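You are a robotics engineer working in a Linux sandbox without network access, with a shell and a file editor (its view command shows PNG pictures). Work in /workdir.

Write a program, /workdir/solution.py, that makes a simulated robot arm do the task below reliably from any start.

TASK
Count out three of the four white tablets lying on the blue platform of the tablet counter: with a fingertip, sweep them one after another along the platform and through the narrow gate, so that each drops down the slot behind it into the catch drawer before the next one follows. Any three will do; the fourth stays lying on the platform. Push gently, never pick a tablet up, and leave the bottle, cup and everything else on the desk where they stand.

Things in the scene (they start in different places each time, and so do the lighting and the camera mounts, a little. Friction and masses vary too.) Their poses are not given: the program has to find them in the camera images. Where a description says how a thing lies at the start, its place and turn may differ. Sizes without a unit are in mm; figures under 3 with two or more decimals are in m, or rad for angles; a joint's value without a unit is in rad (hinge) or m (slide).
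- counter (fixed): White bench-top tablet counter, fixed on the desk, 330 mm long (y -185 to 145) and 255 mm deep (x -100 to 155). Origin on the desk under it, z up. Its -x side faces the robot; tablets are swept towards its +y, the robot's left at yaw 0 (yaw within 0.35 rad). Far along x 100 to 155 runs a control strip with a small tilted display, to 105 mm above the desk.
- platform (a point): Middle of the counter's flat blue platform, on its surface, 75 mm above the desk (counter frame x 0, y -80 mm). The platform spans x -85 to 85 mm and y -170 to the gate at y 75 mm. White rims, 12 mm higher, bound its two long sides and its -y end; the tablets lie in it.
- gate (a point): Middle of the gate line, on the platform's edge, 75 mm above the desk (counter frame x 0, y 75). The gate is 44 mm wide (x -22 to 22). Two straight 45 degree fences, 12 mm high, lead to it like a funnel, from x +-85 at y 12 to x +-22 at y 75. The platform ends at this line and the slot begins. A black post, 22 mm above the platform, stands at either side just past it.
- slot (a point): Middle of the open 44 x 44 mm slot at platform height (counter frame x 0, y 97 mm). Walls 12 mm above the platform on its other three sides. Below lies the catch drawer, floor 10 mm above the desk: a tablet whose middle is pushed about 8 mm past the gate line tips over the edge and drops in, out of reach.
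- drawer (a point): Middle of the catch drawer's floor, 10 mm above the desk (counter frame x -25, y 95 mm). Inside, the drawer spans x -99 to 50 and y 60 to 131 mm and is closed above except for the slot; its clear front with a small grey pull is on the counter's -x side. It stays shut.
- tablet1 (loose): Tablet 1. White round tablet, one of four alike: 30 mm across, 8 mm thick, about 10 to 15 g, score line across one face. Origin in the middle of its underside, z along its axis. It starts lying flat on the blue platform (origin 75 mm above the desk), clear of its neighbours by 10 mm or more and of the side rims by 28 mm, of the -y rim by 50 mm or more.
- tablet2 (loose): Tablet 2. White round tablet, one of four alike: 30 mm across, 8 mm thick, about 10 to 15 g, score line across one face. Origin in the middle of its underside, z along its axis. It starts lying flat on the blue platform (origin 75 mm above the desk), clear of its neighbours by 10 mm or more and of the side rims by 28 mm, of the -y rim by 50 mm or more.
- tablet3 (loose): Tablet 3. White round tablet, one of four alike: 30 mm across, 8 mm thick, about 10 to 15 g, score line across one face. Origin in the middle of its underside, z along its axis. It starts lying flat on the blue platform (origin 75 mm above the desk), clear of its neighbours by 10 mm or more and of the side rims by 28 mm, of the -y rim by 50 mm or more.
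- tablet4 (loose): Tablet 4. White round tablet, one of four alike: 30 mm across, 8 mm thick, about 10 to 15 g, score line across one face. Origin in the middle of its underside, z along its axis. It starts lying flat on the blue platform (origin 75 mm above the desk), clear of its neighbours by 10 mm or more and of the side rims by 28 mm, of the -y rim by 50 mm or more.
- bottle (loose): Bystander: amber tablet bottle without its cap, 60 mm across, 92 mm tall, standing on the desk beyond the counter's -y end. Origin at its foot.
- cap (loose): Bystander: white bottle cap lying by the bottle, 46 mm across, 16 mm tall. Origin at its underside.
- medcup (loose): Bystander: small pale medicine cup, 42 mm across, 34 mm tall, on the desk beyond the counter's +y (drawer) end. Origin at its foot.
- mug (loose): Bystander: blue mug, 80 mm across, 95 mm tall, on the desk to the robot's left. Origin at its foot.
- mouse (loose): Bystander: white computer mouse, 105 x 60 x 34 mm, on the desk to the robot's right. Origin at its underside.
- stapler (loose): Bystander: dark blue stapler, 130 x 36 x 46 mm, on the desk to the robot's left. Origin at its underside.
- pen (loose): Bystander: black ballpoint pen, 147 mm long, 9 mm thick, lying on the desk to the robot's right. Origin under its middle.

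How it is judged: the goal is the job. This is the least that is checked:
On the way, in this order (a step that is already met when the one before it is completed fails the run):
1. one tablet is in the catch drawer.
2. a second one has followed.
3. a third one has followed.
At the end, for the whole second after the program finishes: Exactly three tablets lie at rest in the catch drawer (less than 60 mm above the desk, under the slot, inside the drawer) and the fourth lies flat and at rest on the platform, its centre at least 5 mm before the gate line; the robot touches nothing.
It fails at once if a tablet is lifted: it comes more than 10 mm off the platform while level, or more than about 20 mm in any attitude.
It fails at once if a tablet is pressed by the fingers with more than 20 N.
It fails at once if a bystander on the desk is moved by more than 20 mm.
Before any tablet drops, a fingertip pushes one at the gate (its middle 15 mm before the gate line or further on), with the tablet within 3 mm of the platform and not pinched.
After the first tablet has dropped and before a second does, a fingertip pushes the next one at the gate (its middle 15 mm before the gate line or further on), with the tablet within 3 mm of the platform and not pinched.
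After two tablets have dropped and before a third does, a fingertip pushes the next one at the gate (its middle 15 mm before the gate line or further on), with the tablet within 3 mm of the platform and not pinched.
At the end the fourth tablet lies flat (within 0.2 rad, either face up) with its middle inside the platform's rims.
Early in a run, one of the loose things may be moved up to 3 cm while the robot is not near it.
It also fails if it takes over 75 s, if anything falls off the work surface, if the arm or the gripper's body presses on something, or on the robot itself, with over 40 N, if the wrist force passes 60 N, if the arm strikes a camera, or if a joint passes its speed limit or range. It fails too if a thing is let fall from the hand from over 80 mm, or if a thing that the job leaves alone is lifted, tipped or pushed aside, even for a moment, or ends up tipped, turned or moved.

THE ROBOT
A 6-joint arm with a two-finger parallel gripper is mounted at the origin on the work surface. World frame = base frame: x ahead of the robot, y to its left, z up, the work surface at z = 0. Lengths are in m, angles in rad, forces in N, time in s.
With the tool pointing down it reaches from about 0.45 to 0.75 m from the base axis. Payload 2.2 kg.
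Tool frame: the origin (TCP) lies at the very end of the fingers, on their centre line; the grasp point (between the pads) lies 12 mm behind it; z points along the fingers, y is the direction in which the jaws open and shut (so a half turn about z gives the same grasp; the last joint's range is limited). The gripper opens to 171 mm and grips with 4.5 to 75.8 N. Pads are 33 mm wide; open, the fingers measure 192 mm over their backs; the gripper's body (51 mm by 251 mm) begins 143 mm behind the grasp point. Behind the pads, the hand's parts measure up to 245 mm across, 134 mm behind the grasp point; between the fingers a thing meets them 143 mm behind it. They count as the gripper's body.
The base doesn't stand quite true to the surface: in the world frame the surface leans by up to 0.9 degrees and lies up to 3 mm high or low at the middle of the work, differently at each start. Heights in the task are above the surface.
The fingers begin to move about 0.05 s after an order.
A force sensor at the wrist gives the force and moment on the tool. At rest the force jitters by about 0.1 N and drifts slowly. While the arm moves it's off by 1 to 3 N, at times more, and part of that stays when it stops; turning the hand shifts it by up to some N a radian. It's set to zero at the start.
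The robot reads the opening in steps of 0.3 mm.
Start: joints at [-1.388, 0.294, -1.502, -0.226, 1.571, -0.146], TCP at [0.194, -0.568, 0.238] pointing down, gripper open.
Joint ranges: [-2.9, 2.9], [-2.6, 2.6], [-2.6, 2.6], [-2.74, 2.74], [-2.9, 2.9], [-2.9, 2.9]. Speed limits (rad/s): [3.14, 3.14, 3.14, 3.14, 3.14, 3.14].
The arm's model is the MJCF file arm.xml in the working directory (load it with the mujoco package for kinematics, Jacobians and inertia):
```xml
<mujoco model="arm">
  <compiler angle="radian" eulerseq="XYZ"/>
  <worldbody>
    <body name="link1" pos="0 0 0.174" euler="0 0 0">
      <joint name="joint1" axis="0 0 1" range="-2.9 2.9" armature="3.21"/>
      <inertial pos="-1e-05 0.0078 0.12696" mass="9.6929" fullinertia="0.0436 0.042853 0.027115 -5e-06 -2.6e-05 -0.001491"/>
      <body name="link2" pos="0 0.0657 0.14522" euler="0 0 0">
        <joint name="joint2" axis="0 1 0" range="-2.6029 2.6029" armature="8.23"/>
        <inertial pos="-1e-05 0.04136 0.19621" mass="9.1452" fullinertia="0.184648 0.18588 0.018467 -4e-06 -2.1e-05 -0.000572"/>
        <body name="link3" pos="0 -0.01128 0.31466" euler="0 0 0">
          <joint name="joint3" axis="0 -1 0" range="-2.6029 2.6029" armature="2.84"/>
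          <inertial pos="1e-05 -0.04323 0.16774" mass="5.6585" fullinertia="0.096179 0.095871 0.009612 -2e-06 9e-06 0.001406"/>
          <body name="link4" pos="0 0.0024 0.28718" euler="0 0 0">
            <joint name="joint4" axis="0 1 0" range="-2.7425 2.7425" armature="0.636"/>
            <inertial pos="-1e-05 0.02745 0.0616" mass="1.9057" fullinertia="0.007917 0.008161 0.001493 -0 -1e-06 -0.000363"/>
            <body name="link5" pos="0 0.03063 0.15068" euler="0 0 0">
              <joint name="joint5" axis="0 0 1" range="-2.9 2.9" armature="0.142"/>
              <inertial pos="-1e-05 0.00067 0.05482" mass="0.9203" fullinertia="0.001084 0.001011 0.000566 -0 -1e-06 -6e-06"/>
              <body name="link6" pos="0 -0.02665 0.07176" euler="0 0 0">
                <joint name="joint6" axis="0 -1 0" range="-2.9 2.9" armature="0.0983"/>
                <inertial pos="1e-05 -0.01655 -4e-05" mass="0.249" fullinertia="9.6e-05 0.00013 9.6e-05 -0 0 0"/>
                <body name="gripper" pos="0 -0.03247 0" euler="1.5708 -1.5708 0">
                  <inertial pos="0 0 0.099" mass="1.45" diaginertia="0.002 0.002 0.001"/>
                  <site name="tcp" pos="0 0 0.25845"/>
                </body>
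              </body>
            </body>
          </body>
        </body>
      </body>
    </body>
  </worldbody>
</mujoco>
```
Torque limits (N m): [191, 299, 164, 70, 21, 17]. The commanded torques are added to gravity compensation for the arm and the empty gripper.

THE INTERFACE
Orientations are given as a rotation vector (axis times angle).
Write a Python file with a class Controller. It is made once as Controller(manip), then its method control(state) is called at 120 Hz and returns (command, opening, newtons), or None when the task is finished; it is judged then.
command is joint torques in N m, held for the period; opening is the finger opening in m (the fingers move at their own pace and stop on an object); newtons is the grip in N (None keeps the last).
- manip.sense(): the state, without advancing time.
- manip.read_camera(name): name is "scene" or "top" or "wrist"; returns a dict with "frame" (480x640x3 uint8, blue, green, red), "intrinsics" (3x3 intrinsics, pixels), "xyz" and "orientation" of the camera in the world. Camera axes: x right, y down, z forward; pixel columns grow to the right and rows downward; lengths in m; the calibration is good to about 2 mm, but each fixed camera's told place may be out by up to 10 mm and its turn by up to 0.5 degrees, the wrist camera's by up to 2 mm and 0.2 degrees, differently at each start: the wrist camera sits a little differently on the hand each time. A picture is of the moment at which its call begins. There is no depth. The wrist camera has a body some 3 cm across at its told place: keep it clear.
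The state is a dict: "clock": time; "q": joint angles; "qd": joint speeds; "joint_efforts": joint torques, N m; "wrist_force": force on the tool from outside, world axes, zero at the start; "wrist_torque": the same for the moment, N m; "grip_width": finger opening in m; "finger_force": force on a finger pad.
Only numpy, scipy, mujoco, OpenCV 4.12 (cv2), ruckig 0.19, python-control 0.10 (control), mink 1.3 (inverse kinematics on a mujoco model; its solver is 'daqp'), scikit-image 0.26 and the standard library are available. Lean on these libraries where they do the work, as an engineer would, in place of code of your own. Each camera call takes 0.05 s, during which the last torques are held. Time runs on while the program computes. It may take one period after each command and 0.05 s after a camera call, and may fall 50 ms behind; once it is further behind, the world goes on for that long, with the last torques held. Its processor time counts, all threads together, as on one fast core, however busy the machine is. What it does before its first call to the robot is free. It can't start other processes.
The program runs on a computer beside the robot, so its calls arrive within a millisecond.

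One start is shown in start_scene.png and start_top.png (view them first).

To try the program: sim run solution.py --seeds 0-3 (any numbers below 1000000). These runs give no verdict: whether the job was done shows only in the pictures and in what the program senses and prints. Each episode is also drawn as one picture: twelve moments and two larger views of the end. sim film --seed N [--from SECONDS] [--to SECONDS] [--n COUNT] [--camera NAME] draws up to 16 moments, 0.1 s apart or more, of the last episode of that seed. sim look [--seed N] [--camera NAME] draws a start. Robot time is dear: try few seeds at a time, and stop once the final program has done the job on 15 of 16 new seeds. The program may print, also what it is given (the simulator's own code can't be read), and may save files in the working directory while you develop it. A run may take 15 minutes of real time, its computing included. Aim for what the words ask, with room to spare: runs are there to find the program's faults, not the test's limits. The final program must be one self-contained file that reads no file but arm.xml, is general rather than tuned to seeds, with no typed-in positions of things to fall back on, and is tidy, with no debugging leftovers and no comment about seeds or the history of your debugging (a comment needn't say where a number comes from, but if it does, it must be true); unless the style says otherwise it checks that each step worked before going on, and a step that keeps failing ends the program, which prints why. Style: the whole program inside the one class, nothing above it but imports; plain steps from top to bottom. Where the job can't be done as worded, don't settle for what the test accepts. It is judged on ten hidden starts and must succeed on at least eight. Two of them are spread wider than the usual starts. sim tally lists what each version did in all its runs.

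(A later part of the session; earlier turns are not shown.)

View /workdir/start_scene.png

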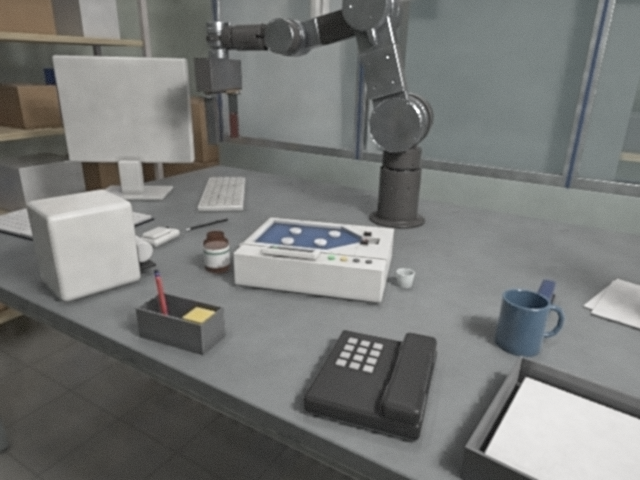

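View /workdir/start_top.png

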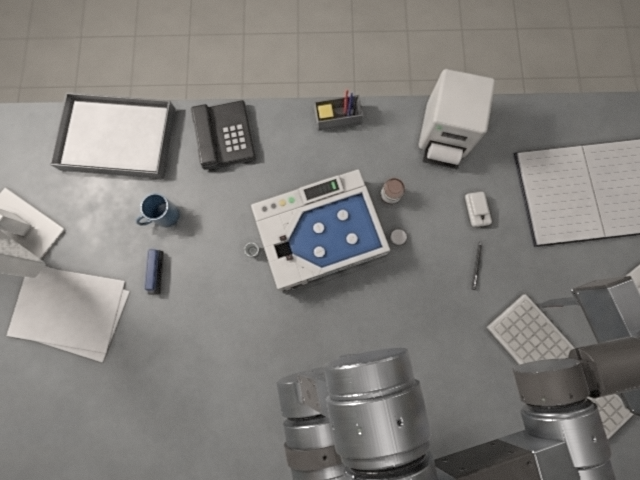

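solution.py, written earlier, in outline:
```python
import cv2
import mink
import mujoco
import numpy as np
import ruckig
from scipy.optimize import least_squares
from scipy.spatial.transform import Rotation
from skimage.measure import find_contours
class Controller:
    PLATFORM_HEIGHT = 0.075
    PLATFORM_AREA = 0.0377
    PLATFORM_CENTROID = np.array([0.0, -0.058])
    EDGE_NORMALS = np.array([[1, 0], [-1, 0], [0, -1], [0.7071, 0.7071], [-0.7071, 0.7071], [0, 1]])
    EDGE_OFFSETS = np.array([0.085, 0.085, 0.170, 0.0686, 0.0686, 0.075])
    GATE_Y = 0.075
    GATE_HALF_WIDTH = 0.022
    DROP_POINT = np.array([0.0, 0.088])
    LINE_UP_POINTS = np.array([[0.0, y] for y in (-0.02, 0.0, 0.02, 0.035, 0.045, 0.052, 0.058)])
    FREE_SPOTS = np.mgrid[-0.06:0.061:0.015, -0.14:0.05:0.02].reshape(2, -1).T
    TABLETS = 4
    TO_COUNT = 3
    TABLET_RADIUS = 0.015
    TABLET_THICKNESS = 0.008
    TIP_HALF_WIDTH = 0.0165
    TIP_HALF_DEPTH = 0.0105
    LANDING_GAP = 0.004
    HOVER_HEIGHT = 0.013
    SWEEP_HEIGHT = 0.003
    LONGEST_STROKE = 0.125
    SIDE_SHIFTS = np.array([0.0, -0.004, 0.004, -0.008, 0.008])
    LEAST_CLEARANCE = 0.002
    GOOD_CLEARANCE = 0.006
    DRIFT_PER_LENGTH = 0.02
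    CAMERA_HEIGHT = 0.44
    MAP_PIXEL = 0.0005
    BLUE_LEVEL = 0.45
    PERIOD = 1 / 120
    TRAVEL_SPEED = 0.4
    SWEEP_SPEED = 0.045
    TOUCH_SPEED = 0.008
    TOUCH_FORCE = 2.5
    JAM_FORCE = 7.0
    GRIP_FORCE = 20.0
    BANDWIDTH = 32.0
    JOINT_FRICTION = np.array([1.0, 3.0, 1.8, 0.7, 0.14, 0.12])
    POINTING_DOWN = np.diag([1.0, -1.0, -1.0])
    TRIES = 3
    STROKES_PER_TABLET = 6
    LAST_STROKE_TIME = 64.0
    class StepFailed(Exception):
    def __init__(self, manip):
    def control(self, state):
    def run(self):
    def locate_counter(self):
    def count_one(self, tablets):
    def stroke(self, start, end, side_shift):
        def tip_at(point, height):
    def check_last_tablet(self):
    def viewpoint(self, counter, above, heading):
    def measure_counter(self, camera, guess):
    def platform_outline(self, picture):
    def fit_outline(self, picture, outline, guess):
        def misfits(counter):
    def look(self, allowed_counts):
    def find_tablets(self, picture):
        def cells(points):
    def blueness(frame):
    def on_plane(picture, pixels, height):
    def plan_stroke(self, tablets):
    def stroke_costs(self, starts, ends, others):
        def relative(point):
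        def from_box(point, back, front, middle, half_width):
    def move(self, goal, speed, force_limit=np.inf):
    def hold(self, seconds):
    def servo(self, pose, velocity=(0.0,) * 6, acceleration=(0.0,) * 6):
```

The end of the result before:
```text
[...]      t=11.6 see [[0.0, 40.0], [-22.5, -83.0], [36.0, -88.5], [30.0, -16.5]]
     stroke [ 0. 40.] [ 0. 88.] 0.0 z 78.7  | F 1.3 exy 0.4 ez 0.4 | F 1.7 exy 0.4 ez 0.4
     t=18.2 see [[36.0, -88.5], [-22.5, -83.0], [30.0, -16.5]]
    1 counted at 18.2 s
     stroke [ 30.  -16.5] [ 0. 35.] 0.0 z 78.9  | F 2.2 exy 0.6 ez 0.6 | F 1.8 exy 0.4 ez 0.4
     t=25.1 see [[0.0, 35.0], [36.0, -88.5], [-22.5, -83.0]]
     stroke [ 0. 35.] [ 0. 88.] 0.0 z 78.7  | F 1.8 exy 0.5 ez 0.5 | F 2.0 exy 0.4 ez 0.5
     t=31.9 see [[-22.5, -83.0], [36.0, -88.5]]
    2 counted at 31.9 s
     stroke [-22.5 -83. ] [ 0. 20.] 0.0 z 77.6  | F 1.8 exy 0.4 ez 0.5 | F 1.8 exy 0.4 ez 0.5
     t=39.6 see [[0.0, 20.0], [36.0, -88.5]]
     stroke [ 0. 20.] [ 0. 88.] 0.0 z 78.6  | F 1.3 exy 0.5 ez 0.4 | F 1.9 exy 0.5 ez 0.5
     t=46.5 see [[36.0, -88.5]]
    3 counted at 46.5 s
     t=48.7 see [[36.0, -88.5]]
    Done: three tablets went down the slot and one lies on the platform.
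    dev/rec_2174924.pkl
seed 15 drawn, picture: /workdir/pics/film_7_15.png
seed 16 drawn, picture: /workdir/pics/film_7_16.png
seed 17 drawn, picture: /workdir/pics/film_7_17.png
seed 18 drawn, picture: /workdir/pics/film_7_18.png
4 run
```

```bash
cd /workdir; python -c "
import pickle,numpy as np,cv2
np.set_printoptions(precision=3,suppress=True,linewidth=200)
ims=[]
for f in (2174921,2174926,2174935,2174924):
  r=pickle.load(open(f'dev/rec_{f}.pkl','rb')); L=np.array(r['log'])
  print([round(float(np.linalg.norm(L[a:b-4,13:16]-L[a+1,13:16],axis=1).max()),1) for a,b,fl in r['ev'] if fl<5], 'peak',np.linalg.norm(L[:,13:16],axis=1).max())
  d=np.diff(L[:,0]); print([(round(L[i,0],2),round(d[i],3),round(L[i,16],3)) for i in np.where((d>.009)&(abs(d-.0583)>.002)|(L[:-1,16]>.02))[0]])
  print('max err',np.abs(L[:,1:4]-L[:,7:10]).max(0))
  W=[p[2]['frame'] for p in r['pics'] if p[0]=='wrist']; ims.append(np.vstack([W[1][:360],W[4][:300],W[-1][:300]]))
cv2.imwrite('dev/m.png',cv2.resize(np.hstack(ims),None,fx=.7,fy=.7))
"
```

View /workdir/dev/m.png

```text
[1.0, 0.6, 0.7, 0.4, 1.1, 0.8] peak 14.647304014605215
[(np.float64(0.2), np.float64(0.058), np.float64(0.022)), (np.float64(4.82), np.float64(0.058), np.float64(0.02)), (np.float64(24.87), np.float64(0.058), np.float64(0.02))]
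max err [0.001 0.001 0.002]
[0.6, 0.5, 0.7, 0.5, 0.9, 0.7] peak 18.31276966348917
[(np.float64(0.2), np.float64(0.058), np.float64(0.025)), (np.float64(18.28), np.float64(0.058), np.float64(0.02))]
max err [0.001 0.    0.001]
[0.6, 0.6, 0.8, 0.6, 0.8, 0.4] peak 15.927311432710422
[(np.float64(0.2), np.float64(0.058), np.float64(0.024)), (np.float64(4.29), np.float64(0.058), np.float64(0.021))]
max err [0.001 0.001 0.001]
[1.0, 1.3, 2.2, 1.7, 0.8, 1.4] peak 16.717303944820568
[(np.float64(0.2), np.float64(0.058), np.float64(0.026)), (np.float64(4.74), np.float64(0.058), np.float64(0.023)), (np.float64(18.2), np.float64(0.058), np.float64(0.02)), (np.float64(44.07), np.float64(0.083), np.float64(0.083)), (np.float64(45.32), np.float64(0.083), np.float64(0.0))]
max err [0.001 0.    0.002]
```

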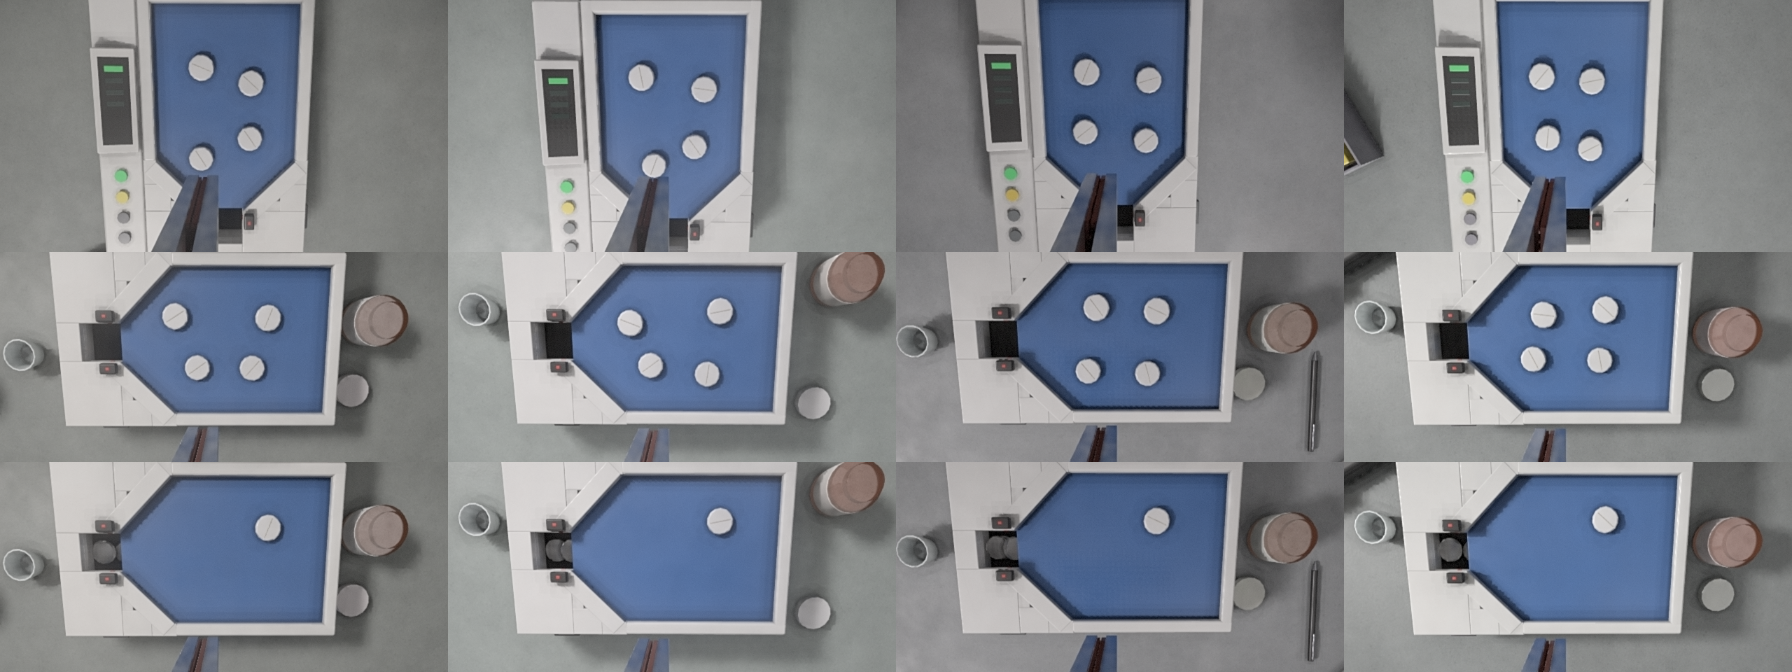

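```bash
cd /workdir; python -c "
import pickle,numpy as np,cv2
np.set_printoptions(precision=1,suppress=True,linewidth=220)
r=pickle.load(open(f'dev/rec_2174924.pkl','rb')); L=np.array(r['log'])
a,b,_=r['ev'][4]
print(L[a-18:b,13:16].T); print(((L[:,9]-L[:,3])[a-18:b]*1e3))
"
```

```text
[[ 1.   0.8  0.8  0.4  0.3 -0.1 -0.2 -0.3 -0.3 -0.5 -0.3 -0.   0.1  0.2  0.2  0.4  0.4  0.5  0.7  0.8  0.6  0.8  0.6  0.6  0.5  0.5  0.4  0.3  0.4  0.2  0.1  0.1  0.1  0.   0.1  0.1  0.2  0.2  0.3  0.4  0.5  0.4  0.4
   0.4  0.2  0.1  0.2  0.2  0.1  0.2  0.3  0.2  0.1  0.   0.   0.   0.  -0.1  0.   0.2  0.2  0.3  0.2  0.2  0.4  0.5  0.3  0.3  0.2  0.  -0.1  0.  -0.   0.  -0.1 -0.1 -0.1 -0.1 -0.   0.   0.1 -0.1  0.1  0.1  0.3  0.4
   0.5  0.5  0.5  0.6  0.5  0.5  0.3  0.3  0.4  0.3  0.3  0.2  0.  -0.   0.  -0.1 -0.   0.1  0.2  0.3  0.4  0.4  0.5  0.6  0.6  0.6  0.6  0.4  0.5  0.3  0.3  0.1  0.1  0.1  0.2  0.   0.1  0.   0.1  0.1  0.4  0.3  0.3
   0.4  0.5  0.6  0.6  0.6  0.6  0.5  0.7  0.5  0.3  0.3  0.  -0.  -0.2 -0.1 -0.3 -0.1 -0.2 -0.1 -0.   0.2  0.2  0.3  0.4  0.4  0.3  0.5  0.5  0.6  0.3  0.4  0.4  0.4  0.2  0.1 -0.1 -0.3 -0.2 -0.2 -0.2 -0.2 -0.1  0.
   0.1  0.3  0.3  0.4  0.6  0.5  0.7  0.5  0.6  0.6  0.7  0.6  0.5  0.3  0.3 -0.  -0.1 -0.2 -0.2 -0.3 -0.3 -0.2 -0.1 -0.1 -0.   0.   0.1  0.   0.2  0.2  0.2  0.2  0.3  0.3  0.3  0.2  0.2  0.1 -0.1 -0.2 -0.3 -0.1  0.
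   0.1  0.   0.2  0.2  0.1  0.2  0.4  0.3  0.4  0.5  0.6  0.6  0.6  0.5  0.7]
 [-0.8 -0.8 -0.7 -0.7 -0.7 -0.7 -0.8 -0.8 -0.7 -0.8 -0.8 -0.8 -0.6 -0.8 -0.6 -0.7 -0.8 -0.8 -0.8 -0.6 -0.8 -0.7 -0.6 -0.8 -0.7 -0.6 -0.7 -0.7 -0.9 -0.9 -0.9 -0.9 -0.8 -0.8 -0.8 -0.7 -0.8 -0.8 -0.8 -0.9 -0.9 -0.9 -0.8
  -0.9 -0.8 -1.  -0.9 -0.7 -0.7 -0.7 -0.6 -0.6 -0.7 -0.8 -0.7 -0.8 -0.7 -0.6 -0.5 -0.5 -0.7 -0.7 -0.6 -0.5 -0.7 -0.6 -0.6 -0.7 -0.7 -0.6 -0.7 -0.9 -0.8 -0.8 -0.8 -0.7 -0.7 -0.5 -0.6 -0.6 -0.5 -0.5 -0.7 -0.6 -0.7 -0.5
  -0.4 -0.5 -0.7 -0.6 -0.6 -0.7 -0.7 -0.7 -0.5 -0.5 -0.5 -0.5 -0.6 -0.6 -0.7 -0.6 -0.7 -0.8 -0.8 -0.7 -0.6 -0.7 -0.8 -0.8 -0.8 -0.7 -0.8 -0.7 -0.6 -0.6 -0.4 -0.5 -0.5 -0.6 -0.6 -0.6 -0.7 -0.6 -0.6 -0.7 -0.7 -0.7 -0.7
  -0.7 -0.6 -0.5 -0.6 -0.4 -0.5 -0.6 -0.5 -0.5 -0.6 -0.7 -0.6 -0.5 -0.5 -0.4 -0.4 -0.5 -0.4 -0.4 -0.5 -0.5 -0.3 -0.5 -0.5 -0.5 -0.4 -0.7 -0.6 -0.6 -0.5 -0.5 -0.5 -0.6 -0.5 -0.5 -0.5 -0.4 -0.4 -0.4 -0.5 -0.5 -0.5 -0.5
  -0.5 -0.5 -0.5 -0.5 -0.5 -0.5 -0.7 -0.8 -0.8 -0.7 -0.7 -0.6 -0.6 -0.5 -0.6 -0.6 -0.5 -0.5 -0.6 -0.5 -0.5 -0.7 -0.6 -0.5 -0.5 -0.5 -0.5 -0.7 -0.7 -0.7 -0.7 -0.7 -0.7 -0.6 -0.6 -0.6 -0.5 -0.5 -0.4 -0.5 -0.6 -0.5 -0.4
  -0.5 -0.5 -0.6 -0.7 -0.7 -0.8 -0.8 -0.8 -0.5 -0.6 -0.6 -0.7 -0.7 -0.7 -0.9]
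 [ 0.7  0.6  0.2 -0.1 -0.2 -0.6 -0.8 -1.2 -1.  -1.  -0.8 -0.4 -0.1  0.1  0.4  0.8  1.   1.2  1.3  1.3  1.2  1.2  1.   0.9  0.6  0.3  0.  -0.2 -0.4 -0.3 -0.4 -0.4 -0.5 -0.3 -0.2 -0.1  0.1  0.4  0.5  0.8  0.9  1.1  1.
   1.1  1.   0.8  0.8  0.5  0.4  0.2 -0.  -0.1 -0.2 -0.4 -0.6 -0.5 -0.4 -0.2 -0.1  0.2  0.2  0.6  0.8  1.   1.   1.1  1.   1.   1.1  0.9  0.7  0.3  0.1 -0.1 -0.2 -0.3 -0.3 -0.4 -0.2 -0.1  0.   0.1  0.2  0.5  0.6  1.
   1.   1.1  1.2  1.1  1.2  1.   0.8  0.5  0.3  0.1 -0.2 -0.1 -0.3 -0.4 -0.4 -0.3 -0.1  0.   0.3  0.5  0.7  0.8  1.   1.   1.2  1.1  1.1  1.   0.7  0.7  0.4  0.2 -0.  -0.1 -0.4 -0.4 -0.6 -0.5 -0.4 -0.2 -0.1  0.   0.2
   0.5  0.6  0.9  1.   1.1  1.2  1.1  1.   0.9  0.7  0.6  0.1  0.  -0.2 -0.2 -0.4 -0.4 -0.4 -0.5 -0.3 -0.   0.2  0.5  0.6  0.8  0.8  0.9  0.9  1.1  0.9  0.8  0.7  0.3  0.1 -0.2 -0.3 -0.2 -0.4 -0.5 -0.6 -0.4 -0.4 -0.3
  -0.1  0.1  0.2  0.5  0.6  0.8  1.   0.9  0.9  1.   0.8  0.7  0.4  0.4  0.3  0.1 -0.  -0.2 -0.4 -0.4 -0.4 -0.4 -0.2  0.   0.   0.2  0.5  0.6  0.7  0.8  0.7  0.9  0.8  0.8  0.6  0.4  0.1 -0.1 -0.4 -0.4 -0.6 -0.6 -0.7
  -0.6 -0.5 -0.5 -0.4 -0.1  0.2  0.5  0.7  0.8  0.9  1.1  1.1  1.   0.9  0.9]]
[ 1.1  0.9  0.6  0.3  0.1 -0.1 -0.3 -0.4 -0.4 -0.5 -0.4 -0.3 -0.2 -0.1  0.1  0.2  0.4  0.5  0.5  0.6  0.6  0.5  0.4  0.3  0.2  0.1 -0.1 -0.2 -0.3 -0.4 -0.4 -0.5 -0.5 -0.4 -0.4 -0.3 -0.2 -0.1 -0.   0.1  0.1  0.2  0.2
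  0.2  0.1  0.1 -0.  -0.1 -0.2 -0.3 -0.4 -0.5 -0.5 -0.6 -0.5 -0.5 -0.5 -0.4 -0.3 -0.1 -0.   0.1  0.2  0.3  0.3  0.4  0.3  0.3  0.2  0.1  0.  -0.1 -0.2 -0.3 -0.4 -0.4 -0.5 -0.5 -0.4 -0.4 -0.3 -0.2 -0.   0.1  0.2  0.3
  0.4  0.4  0.4  0.4  0.3  0.3  0.2  0.1 -0.1 -0.2 -0.3 -0.3 -0.4 -0.4 -0.4 -0.4 -0.3 -0.2 -0.1  0.   0.1  0.2  0.3  0.4  0.4  0.4  0.4  0.3  0.2  0.1  0.  -0.1 -0.2 -0.3 -0.4 -0.4 -0.5 -0.4 -0.4 -0.3 -0.2 -0.1  0.
  0.1  0.3  0.3  0.4  0.4  0.4  0.4  0.3  0.3  0.2  0.  -0.1 -0.2 -0.3 -0.4 -0.4 -0.4 -0.4 -0.4 -0.3 -0.2 -0.1  0.   0.1  0.2  0.3  0.4  0.4  0.4  0.4  0.3  0.3  0.2  0.  -0.1 -0.2 -0.3 -0.4 -0.4 -0.4 -0.4 -0.4 -0.3
 -0.2 -0.1 -0.   0.1  0.2  0.3  0.4  0.4  0.4  0.4  0.3  0.3  0.2  0.1 -0.  -0.1 -0.2 -0.3 -0.4 -0.4 -0.4 -0.4 -0.3 -0.2 -0.1 -0.   0.1  0.2  0.3  0.3  0.4  0.4  0.4  0.3  0.3  0.2  0.1 -0.  -0.1 -0.2 -0.3 -0.4 -0.4
 -0.4 -0.4 -0.3 -0.2 -0.1 -0.   0.1  0.2  0.3  0.4  0.4  0.4  0.4  0.3  0.2]
```

```bash
cd /workdir; cat > dev/id.py <<'E'
import pickle,numpy as np,mujoco
np.set_printoptions(precision=3,suppress=True,linewidth=220)
s,l=pickle.load(open('dev/p.pkl','rb'))
k=(l[:,0]>.41)&(l[:,0]<3.7); l=l[k]; l=l[np.r_[True,np.diff(l[:,0])>1e-4]]
t=l[:,0]; q=l[:,7:13]; qd=l[:,13:19]; tau=l[:,19:25]; dt=1/120
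print(np.diff(t).max())
v=np.gradient(q,dt,axis=0); a=np.gradient(v,dt,axis=0)
for j in range(6):
    A=np.c_[v[:,j],a[:,j]]; c=np.linalg.lstsq(A[3:-3],qd[3:-3,j],rcond=None)[0]; print(j,'qd lag ms',-c[1]*1e3,'noise',np.std((A@c-qd[:,j])[3:-3]))
m=mujoco.MjModel.from_xml_path('arm.xml'); d=mujoco.MjData(m); T=[]
for i in range(len(t)):
    d.qpos[:]=q[i]; mujoco.mj_forward(m,d); x=np.zeros(6); mujoco.mj_mulM(m,d,x,a[i]); T.append(x)
T=np.array(T)
for i in range(10,90,2): print(round(t[i],3),tau[i,1:4],T[i,1:4],(l[i,2:5]-q[i,1:4])*1e3,(qd-v)[i,1:4]*1e3)
E
python dev/id.py
```

```text
0.008400000000000074
0 qd lag ms 0.045343985845463876 noise 0.0021472868648114243
1 qd lag ms -6.505537443237372 noise 0.003871906692823926
2 qd lag ms -0.9839450755838824 noise 0.005283007962327579
3 qd lag ms -0.02595417181829015 noise 0.004071431761207205
4 qd lag ms 0.06226694326857081 noise 0.0013029087940330429
5 qd lag ms 0.9521467196292427 noise 0.0009198943028604634
0.5 [-4.597  6.32   1.598] [0.825 3.158 0.791] [-0.013  0.367  0.634] [-1.929  6.591 -5.563]
0.517 [-7.32   7.555  1.562] [-0.875  4.467  0.814] [-0.177  0.651  0.832] [-5.635  9.369 -5.402]
0.533 [-9.345  8.536  1.646] [-3.419  5.658  0.804] [-0.392  0.895  0.947] [-9.157 10.11  -9.507]
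0.55 [-10.393   9.183   1.501] [-6.327  6.734  0.699] [-0.608  1.084  0.983] [-10.417  10.113  -8.599]
0.567 [-10.529   9.286   1.395] [-8.711  7.716  0.425] [-0.761  1.192  0.952] [-8.282  9.428 -5.163]
0.583 [-11.498   9.601   1.401] [-9.036  7.976  0.357] [-0.802  1.183  0.915] [-1.353  3.78  -3.353]
0.6 [-9.369  9.489  1.417] [-8.116  7.991  0.383] [-0.73   1.083  0.933] [ 1.603 -2.387  2.721]
0.617 [-8.587  8.609  1.669] [-6.518  7.334  0.46 ] [-0.569  0.879  1.   ] [ 6.263 -6.663  4.713]
0.633 [-5.54   7.544  1.864] [-4.096  6.127  0.784] [-0.353  0.587  1.1  ] [  6.654 -10.447   7.933]
0.65 [-6.1    7.719  1.891] [-1.763  4.673  0.978] [-0.139  0.302  1.215] [  9.684 -15.04    8.054]
0.667 [-5.925  7.087  2.017] [-0.306  3.723  1.178] [0.029 0.077 1.305] [  8.505 -11.67    5.403]
0.683 [-5.096  6.447  1.88 ] [0.655 2.852 1.187] [ 0.128 -0.081  1.286] [ 5.459 -6.24   4.866]
0.7 [-5.975  6.419  1.92 ] [0.549 2.825 1.135] [ 0.136 -0.083  1.228] [ 1.391 -0.448 -2.514]
0.717 [-4.909  6.302  1.753] [-0.174  3.03   0.861] [0.062 0.023 1.088] [-5.412  5.608 -4.919]
0.733 [-8.345  6.839  1.507] [-1.577  3.725  0.622] [-0.066  0.166  0.874] [-4.451  7.412 -8.555]
0.75 [-7.186  6.493  1.311] [-3.77   4.129  0.262] [-0.227  0.349  0.676] [-8.016  8.58  -7.695]
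0.767 [-7.502  6.527  1.178] [-6.026  4.492 -0.023] [-0.356  0.495  0.511] [-6.411  5.253 -7.417]
0.783 [-6.478  5.594  0.96 ] [-5.455  4.423 -0.168] [-0.388  0.523  0.358] [-3.459  2.192 -1.269]
0.8 [-5.774  4.743  1.022] [-4.825  3.316 -0.284] [-0.344  0.472  0.316] [ 1.859 -3.474  0.781]
0.817 [-6.269  4.441  0.922] [-2.744  2.335 -0.17 ] [-0.221  0.339  0.369] [  9.146 -11.278   5.905]
0.833 [-4.157  2.28   1.092] [-0.742  0.532 -0.105] [-0.05   0.09   0.423] [ 10.53  -11.792   7.512]
0.85 [-2.852  1.369  1.059] [ 1.809 -1.307  0.159] [ 0.125 -0.125  0.567] [ 12.397 -13.326  11.209]
0.867 [-1.219  0.326  1.214] [ 3.537 -2.463  0.204] [ 0.268 -0.286  0.682] [ 10.019 -11.384   6.927]
0.883 [ 0.613 -0.695  1.141] [ 5.474 -3.632  0.287] [ 0.357 -0.409  0.7  ] [ 5.519 -7.138  5.201]
0.9 [ 0.129 -0.807  1.058] [ 5.262 -4.122  0.16 ] [ 0.346 -0.391  0.683] [ 1.083 -3.083 -0.096]
0.917 [-2.792 -0.789  0.758] [ 4.93  -4.374 -0.05 ] [ 0.257 -0.277  0.59 ] [ 1.355  2.213 -2.875]
0.933 [-2.098 -0.546  0.503] [ 3.008 -4.069 -0.258] [ 0.112 -0.12   0.407] [-4.276  5.92  -5.446]
0.95 [-2.721 -0.326  0.283] [ 1.682 -3.264 -0.672] [-0.049  0.114  0.224] [-5.427  6.494 -6.557]
0.967 [-3.633 -0.728  0.165] [ 0.619 -3.003 -0.905] [-0.188  0.31   0.065] [-3.463  6.571 -7.125]
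0.983 [-2.254 -1.31  -0.012] [-0.41  -3.026 -1.108] [-0.272  0.397 -0.081] [-3.106  3.703 -1.139]
1.0 [-1.716 -1.533  0.002] [ 0.141 -3.16  -1.155] [-0.281  0.425 -0.11 ] [ 0.978 -2.513  0.891]
1.017 [-0.416 -2.538  0.098] [ 1.432 -4.236 -1.073] [-0.217  0.34  -0.067] [ 3.603 -6.918  4.63 ]
1.033 [ 0.167 -2.741  0.054] [ 2.818 -5.1   -0.909] [-0.099  0.161  0.008] [  7.345 -12.253   8.683]
1.05 [ 0.922 -3.967  0.261] [ 5.554 -6.758 -0.611] [ 0.04  -0.029  0.131] [  8.921 -11.051   7.544]
1.067 [ 0.968 -4.258  0.262] [ 5.996 -7.225 -0.524] [ 0.152 -0.177  0.223] [ 9.827 -9.463  6.73 ]
1.083 [ 1.849 -4.43   0.375] [ 7.839 -7.908 -0.414] [ 0.234 -0.277  0.244] [ 6.546 -5.587  2.471]
1.1 [ 1.409 -4.611  0.302] [ 7.956 -7.507 -0.427] [ 0.237 -0.258  0.232] [2.173 1.039 1.589]
1.117 [ 0.074 -3.592  0.366] [ 7.331 -7.038 -0.46 ] [ 0.159 -0.163  0.168] [-1.902  4.046 -4.593]
1.133 [-1.271 -2.94   0.204] [ 5.158 -6.196 -0.488] [ 0.009 -0.012  0.053] [-5.597  9.039 -5.253]
1.15 [-1.912 -2.023  0.238] [ 2.106 -4.684 -0.675] [-0.169  0.193 -0.096] [-8.205 11.705 -9.961]
```

```bash
cd /workdir; cat > dev/lin.py <<'E'
import sys,numpy as np,mujoco,scipy.linalg as sl,itertools
sys.path.insert(0,'.')
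from solution import Controller
c=Controller(None); c.state=dict(q=np.zeros(6),qd=np.zeros(6))
Ms=[]
for x,z in((.36,.28),(.45,.08),(.6,.08),(.7,.08)):
    c.wanted.update(np.array([-.2,.3,-1.7,-.44,1.57,-.2]))
    for i in range(8): c.servo(np.array([x,0,z,0,0,0]))
    d=c.measured; d.qpos[:]=c.wanted.q; mujoco.mj_forward(c.model,d); M=np.zeros((6,6))
    for j in range(6):
        r=np.zeros(6); mujoco.mj_mulM(c.model,d,r,np.eye(6)[j]); M[:,j]=r
    Ms.append(M); print(np.round(c.wanted.q,2))
ix=np.ix_([1,2,3],[1,2,3]); B=np.diag(c.model.dof_armature[1:4]); dt=1/120; I=np.eye(3); Z=0*I
def zeta(M,w,km,kl,ki,ks,delay):
    M=M[ix]; K=np.diag([5250,2630,1090])*ks; D=K*.001; Li=np.linalg.inv(M-B); Bi=np.linalg.inv(B)
    A=np.block([[Z,Z,I,Z,Z],[Z,Z,Z,I,Z],[-Li@K,Li@K,-Li@D,Li@D,Z],[Bi@K,-Bi@K,Bi@D,-Bi@D,Bi],[Z,Z,Z,Z,Z]])
    E=sl.expm(A*dt); Ad=E[:12,:12]; Bd=E[:12,12:]
    U=-M@np.hstack([(w*w+kl*w/dt+ki*w**3*dt)*I,Z,Z,km*w*I,-kl*w/dt*I,ki*w**3*I,Z])
    F=np.zeros((21,21)); F[:12,:12]=Ad; F[12:15,:3]=I; F[15:18,15:18]=I; F[15:18,:3]=dt*I; F[18:]=U
    if delay: F[:12,18:]=Bd
    else: F[:12]+=Bd@U
    e=np.linalg.eigvals(F); e=e[abs(e)>1e-3]; s=np.log(e.astype(complex))/dt; z=-s.real/abs(s); i=z.argmin(); return z[i],abs(s[i])
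print('now',[np.round(zeta(M,32,1.8,0,.15,1,0),3) for M in Ms])
R=[]
for w in (14,17,20,24,28,32):
    R=[]
    for km,kl,ki in itertools.product((.8,1.2,1.5,1.8,2.2,2.6,3),(-.3,0,.3,.6,.9,1.2),(.1,)):
        R.append((min(zeta(M,w,km,kl,ki,ks,0)[0] for M in Ms for ks in(.75,1.3)),km,kl,min(zeta(M,w,km,kl,ki,1,1)[0] for M in Ms)))
    print(w,np.round(sorted(R)[::-1][:3],3).tolist(),'nolink',np.round(max(r for r in R if r[2]==0),3))
E
python dev/lin.py
```

```text
[-0.25 -0.53 -2.08  0.03  1.57 -0.25]
[-0.2   0.16 -2.35 -0.94  1.57 -0.2 ]
[-0.15  0.53 -1.78 -0.74  1.57 -0.15]
[-0.13  0.79 -1.3  -0.52  1.57 -0.13]
now [array([-0.096, 36.716]), array([-0.091, 37.13 ]), array([-0.13 , 33.175]), array([-0.158, 30.54 ])]
14 [[0.094, 3.0, -0.3, 0.056], [0.091, 2.6, -0.3, 0.058], [0.089, 2.2, -0.3, 0.061]] nolink [0.067 3.    0.    0.072]
17 [[0.06, 1.2, 0.0, 0.08], [0.056, 0.8, 0.0, 0.075], [0.05, 1.5, 0.0, 0.079]] nolink [0.06 1.2  0.   0.08]
20 [[-0.011, 3.0, 0.0, -0.004], [-0.011, 3.0, -0.3, -0.007], [-0.014, 3.0, 0.3, -0.0]] nolink [-0.011  3.     0.    -0.004]
24 [[-0.051, 3.0, 0.6, -0.074], [-0.052, 3.0, 0.3, -0.076], [-0.055, 3.0, 0.0, -0.079]] nolink [-0.055  3.     0.    -0.079]
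28 [[-0.078, 3.0, 0.9, -0.133], [-0.08, 3.0, 0.6, -0.135], [-0.085, 3.0, 0.3, -0.136]] nolink [-0.092  3.     0.    -0.138]
32 [[-0.098, 3.0, 1.2, -0.181], [-0.1, 3.0, 0.9, -0.183], [-0.106, 3.0, 0.6, -0.184]] nolink [-0.124  3.     0.    -0.187]
```

```bash
cd /workdir; python - <<'E'
s=open('dev/lin.py').read()
s=s[:s.index('def zeta')]+'''
def zeta(M,w,km,al,ki,ks,delay,dd=.003):
    M=M[ix]; K=np.diag([5250,2630,1090])*ks; D=K*dd; Li=np.linalg.inv(M-B); Bi=np.linalg.inv(B)
    A=np.block([[Z,Z,I,Z,Z],[Z,Z,Z,I,Z],[-Li@K,Li@K,-Li@D,Li@D,Z],[Bi@K,-Bi@K,Bi@D,-Bi@D,Bi],[Z,Z,Z,Z,Z]])
    E=sl.expm(A*dt); Ad=E[:12,:12]; Bd=E[:12,12:]
    a=min(1,al*dt)
    H=np.hstack([a*I,Z,Z,(1-a)*dt*I,(1-a)*I,Z,Z])
    U=-M@(w*w*H+np.hstack([(ki*w**3*dt)*I,Z,Z,km*w*I,Z,ki*w**3*I,Z]))
    F=np.zeros((21,21)); F[:12,:12]=Ad; F[12:15]=H; F[15:18,15:18]=I; F[15:18,:3]=dt*I; F[18:]=U
    if delay: F[:12,18:]=Bd
    else: F[:12]+=Bd@U
    e=np.linalg.eigvals(F); e=e[abs(e)>1e-3]; s=np.log(e.astype(complex))/dt; z=-s.real/abs(s); i=z.argmin(); return z[i],abs(s[i])
for dd in (.001,.003,.006): print('now',dd,[np.round(zeta(M,32,1.8,120,.15,1,0,dd),3) for M in Ms])
for w in (20,24,28,32):
    R=[]
    for km,al,ki in itertools.product((.8,1.2,1.5,1.8,2.2),(2,4,8,15),(.1,.15)):
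        R.append((min(zeta(M,w,km,al,ki,ks,0)[0] for M in Ms for ks in(.75,1.3)),km,al,ki,min(zeta(M,w,km,al,ki,1,1)[0] for M in Ms)))
    print(w,np.round(sorted(R)[::-1][:4],3).tolist(), np.round([r for r in R if r[1:4]==(1.5,4,.1)],3))
'''
open('dev/lin2.py','w').write(s)
E
python dev/lin2.py
```

```text
[-0.25 -0.53 -2.08  0.03  1.57 -0.25]
[-0.2   0.16 -2.35 -0.94  1.57 -0.2 ]
[-0.15  0.53 -1.78 -0.74  1.57 -0.15]
[-0.13  0.79 -1.3  -0.52  1.57 -0.13]
now 0.001 [array([-0.096, 36.716]), array([-0.091, 37.13 ]), array([-0.13 , 33.175]), array([-0.158, 30.54 ])]
now 0.003 [array([-0.063, 36.356]), array([-0.058, 36.754]), array([-0.102, 32.928]), array([-0.132, 30.361])]
now 0.006 [array([-1.6000e-02,  3.5825e+01]), array([-1.0000e-02,  3.6197e+01]), array([-0.061, 32.565]), array([-0.095, 30.101])]
20 [[0.16, 2.2, 8.0, 0.15, 0.104], [0.159, 2.2, 8.0, 0.1, 0.104], [0.157, 1.8, 8.0, 0.15, 0.186], [0.157, 2.2, 4.0, 0.15, 0.104]] [[0.147 1.5   4.    0.1   0.161]]
24 [[0.162, 1.8, 2.0, 0.15, 0.094], [0.161, 1.8, 2.0, 0.1, 0.094], [0.159, 1.5, 2.0, 0.15, 0.161], [0.157, 1.5, 2.0, 0.1, 0.161]] [[0.148 1.5   4.    0.1   0.161]]
28 [[0.117, 1.8, 2.0, 0.1, 0.015], [0.115, 2.2, 2.0, 0.1, -0.059], [0.11, 1.5, 2.0, 0.1, 0.082], [0.109, 2.2, 2.0, 0.15, -0.059]] [[0.082 1.5   4.    0.1   0.082]]
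32 [[0.085, 2.2, 2.0, 0.1, -0.12], [0.078, 1.8, 2.0, 0.1, -0.051], [0.073, 2.2, 2.0, 0.15, -0.119], [0.067, 2.2, 4.0, 0.1, -0.119]] [[0.037 1.5   4.    0.1   0.012]]
```

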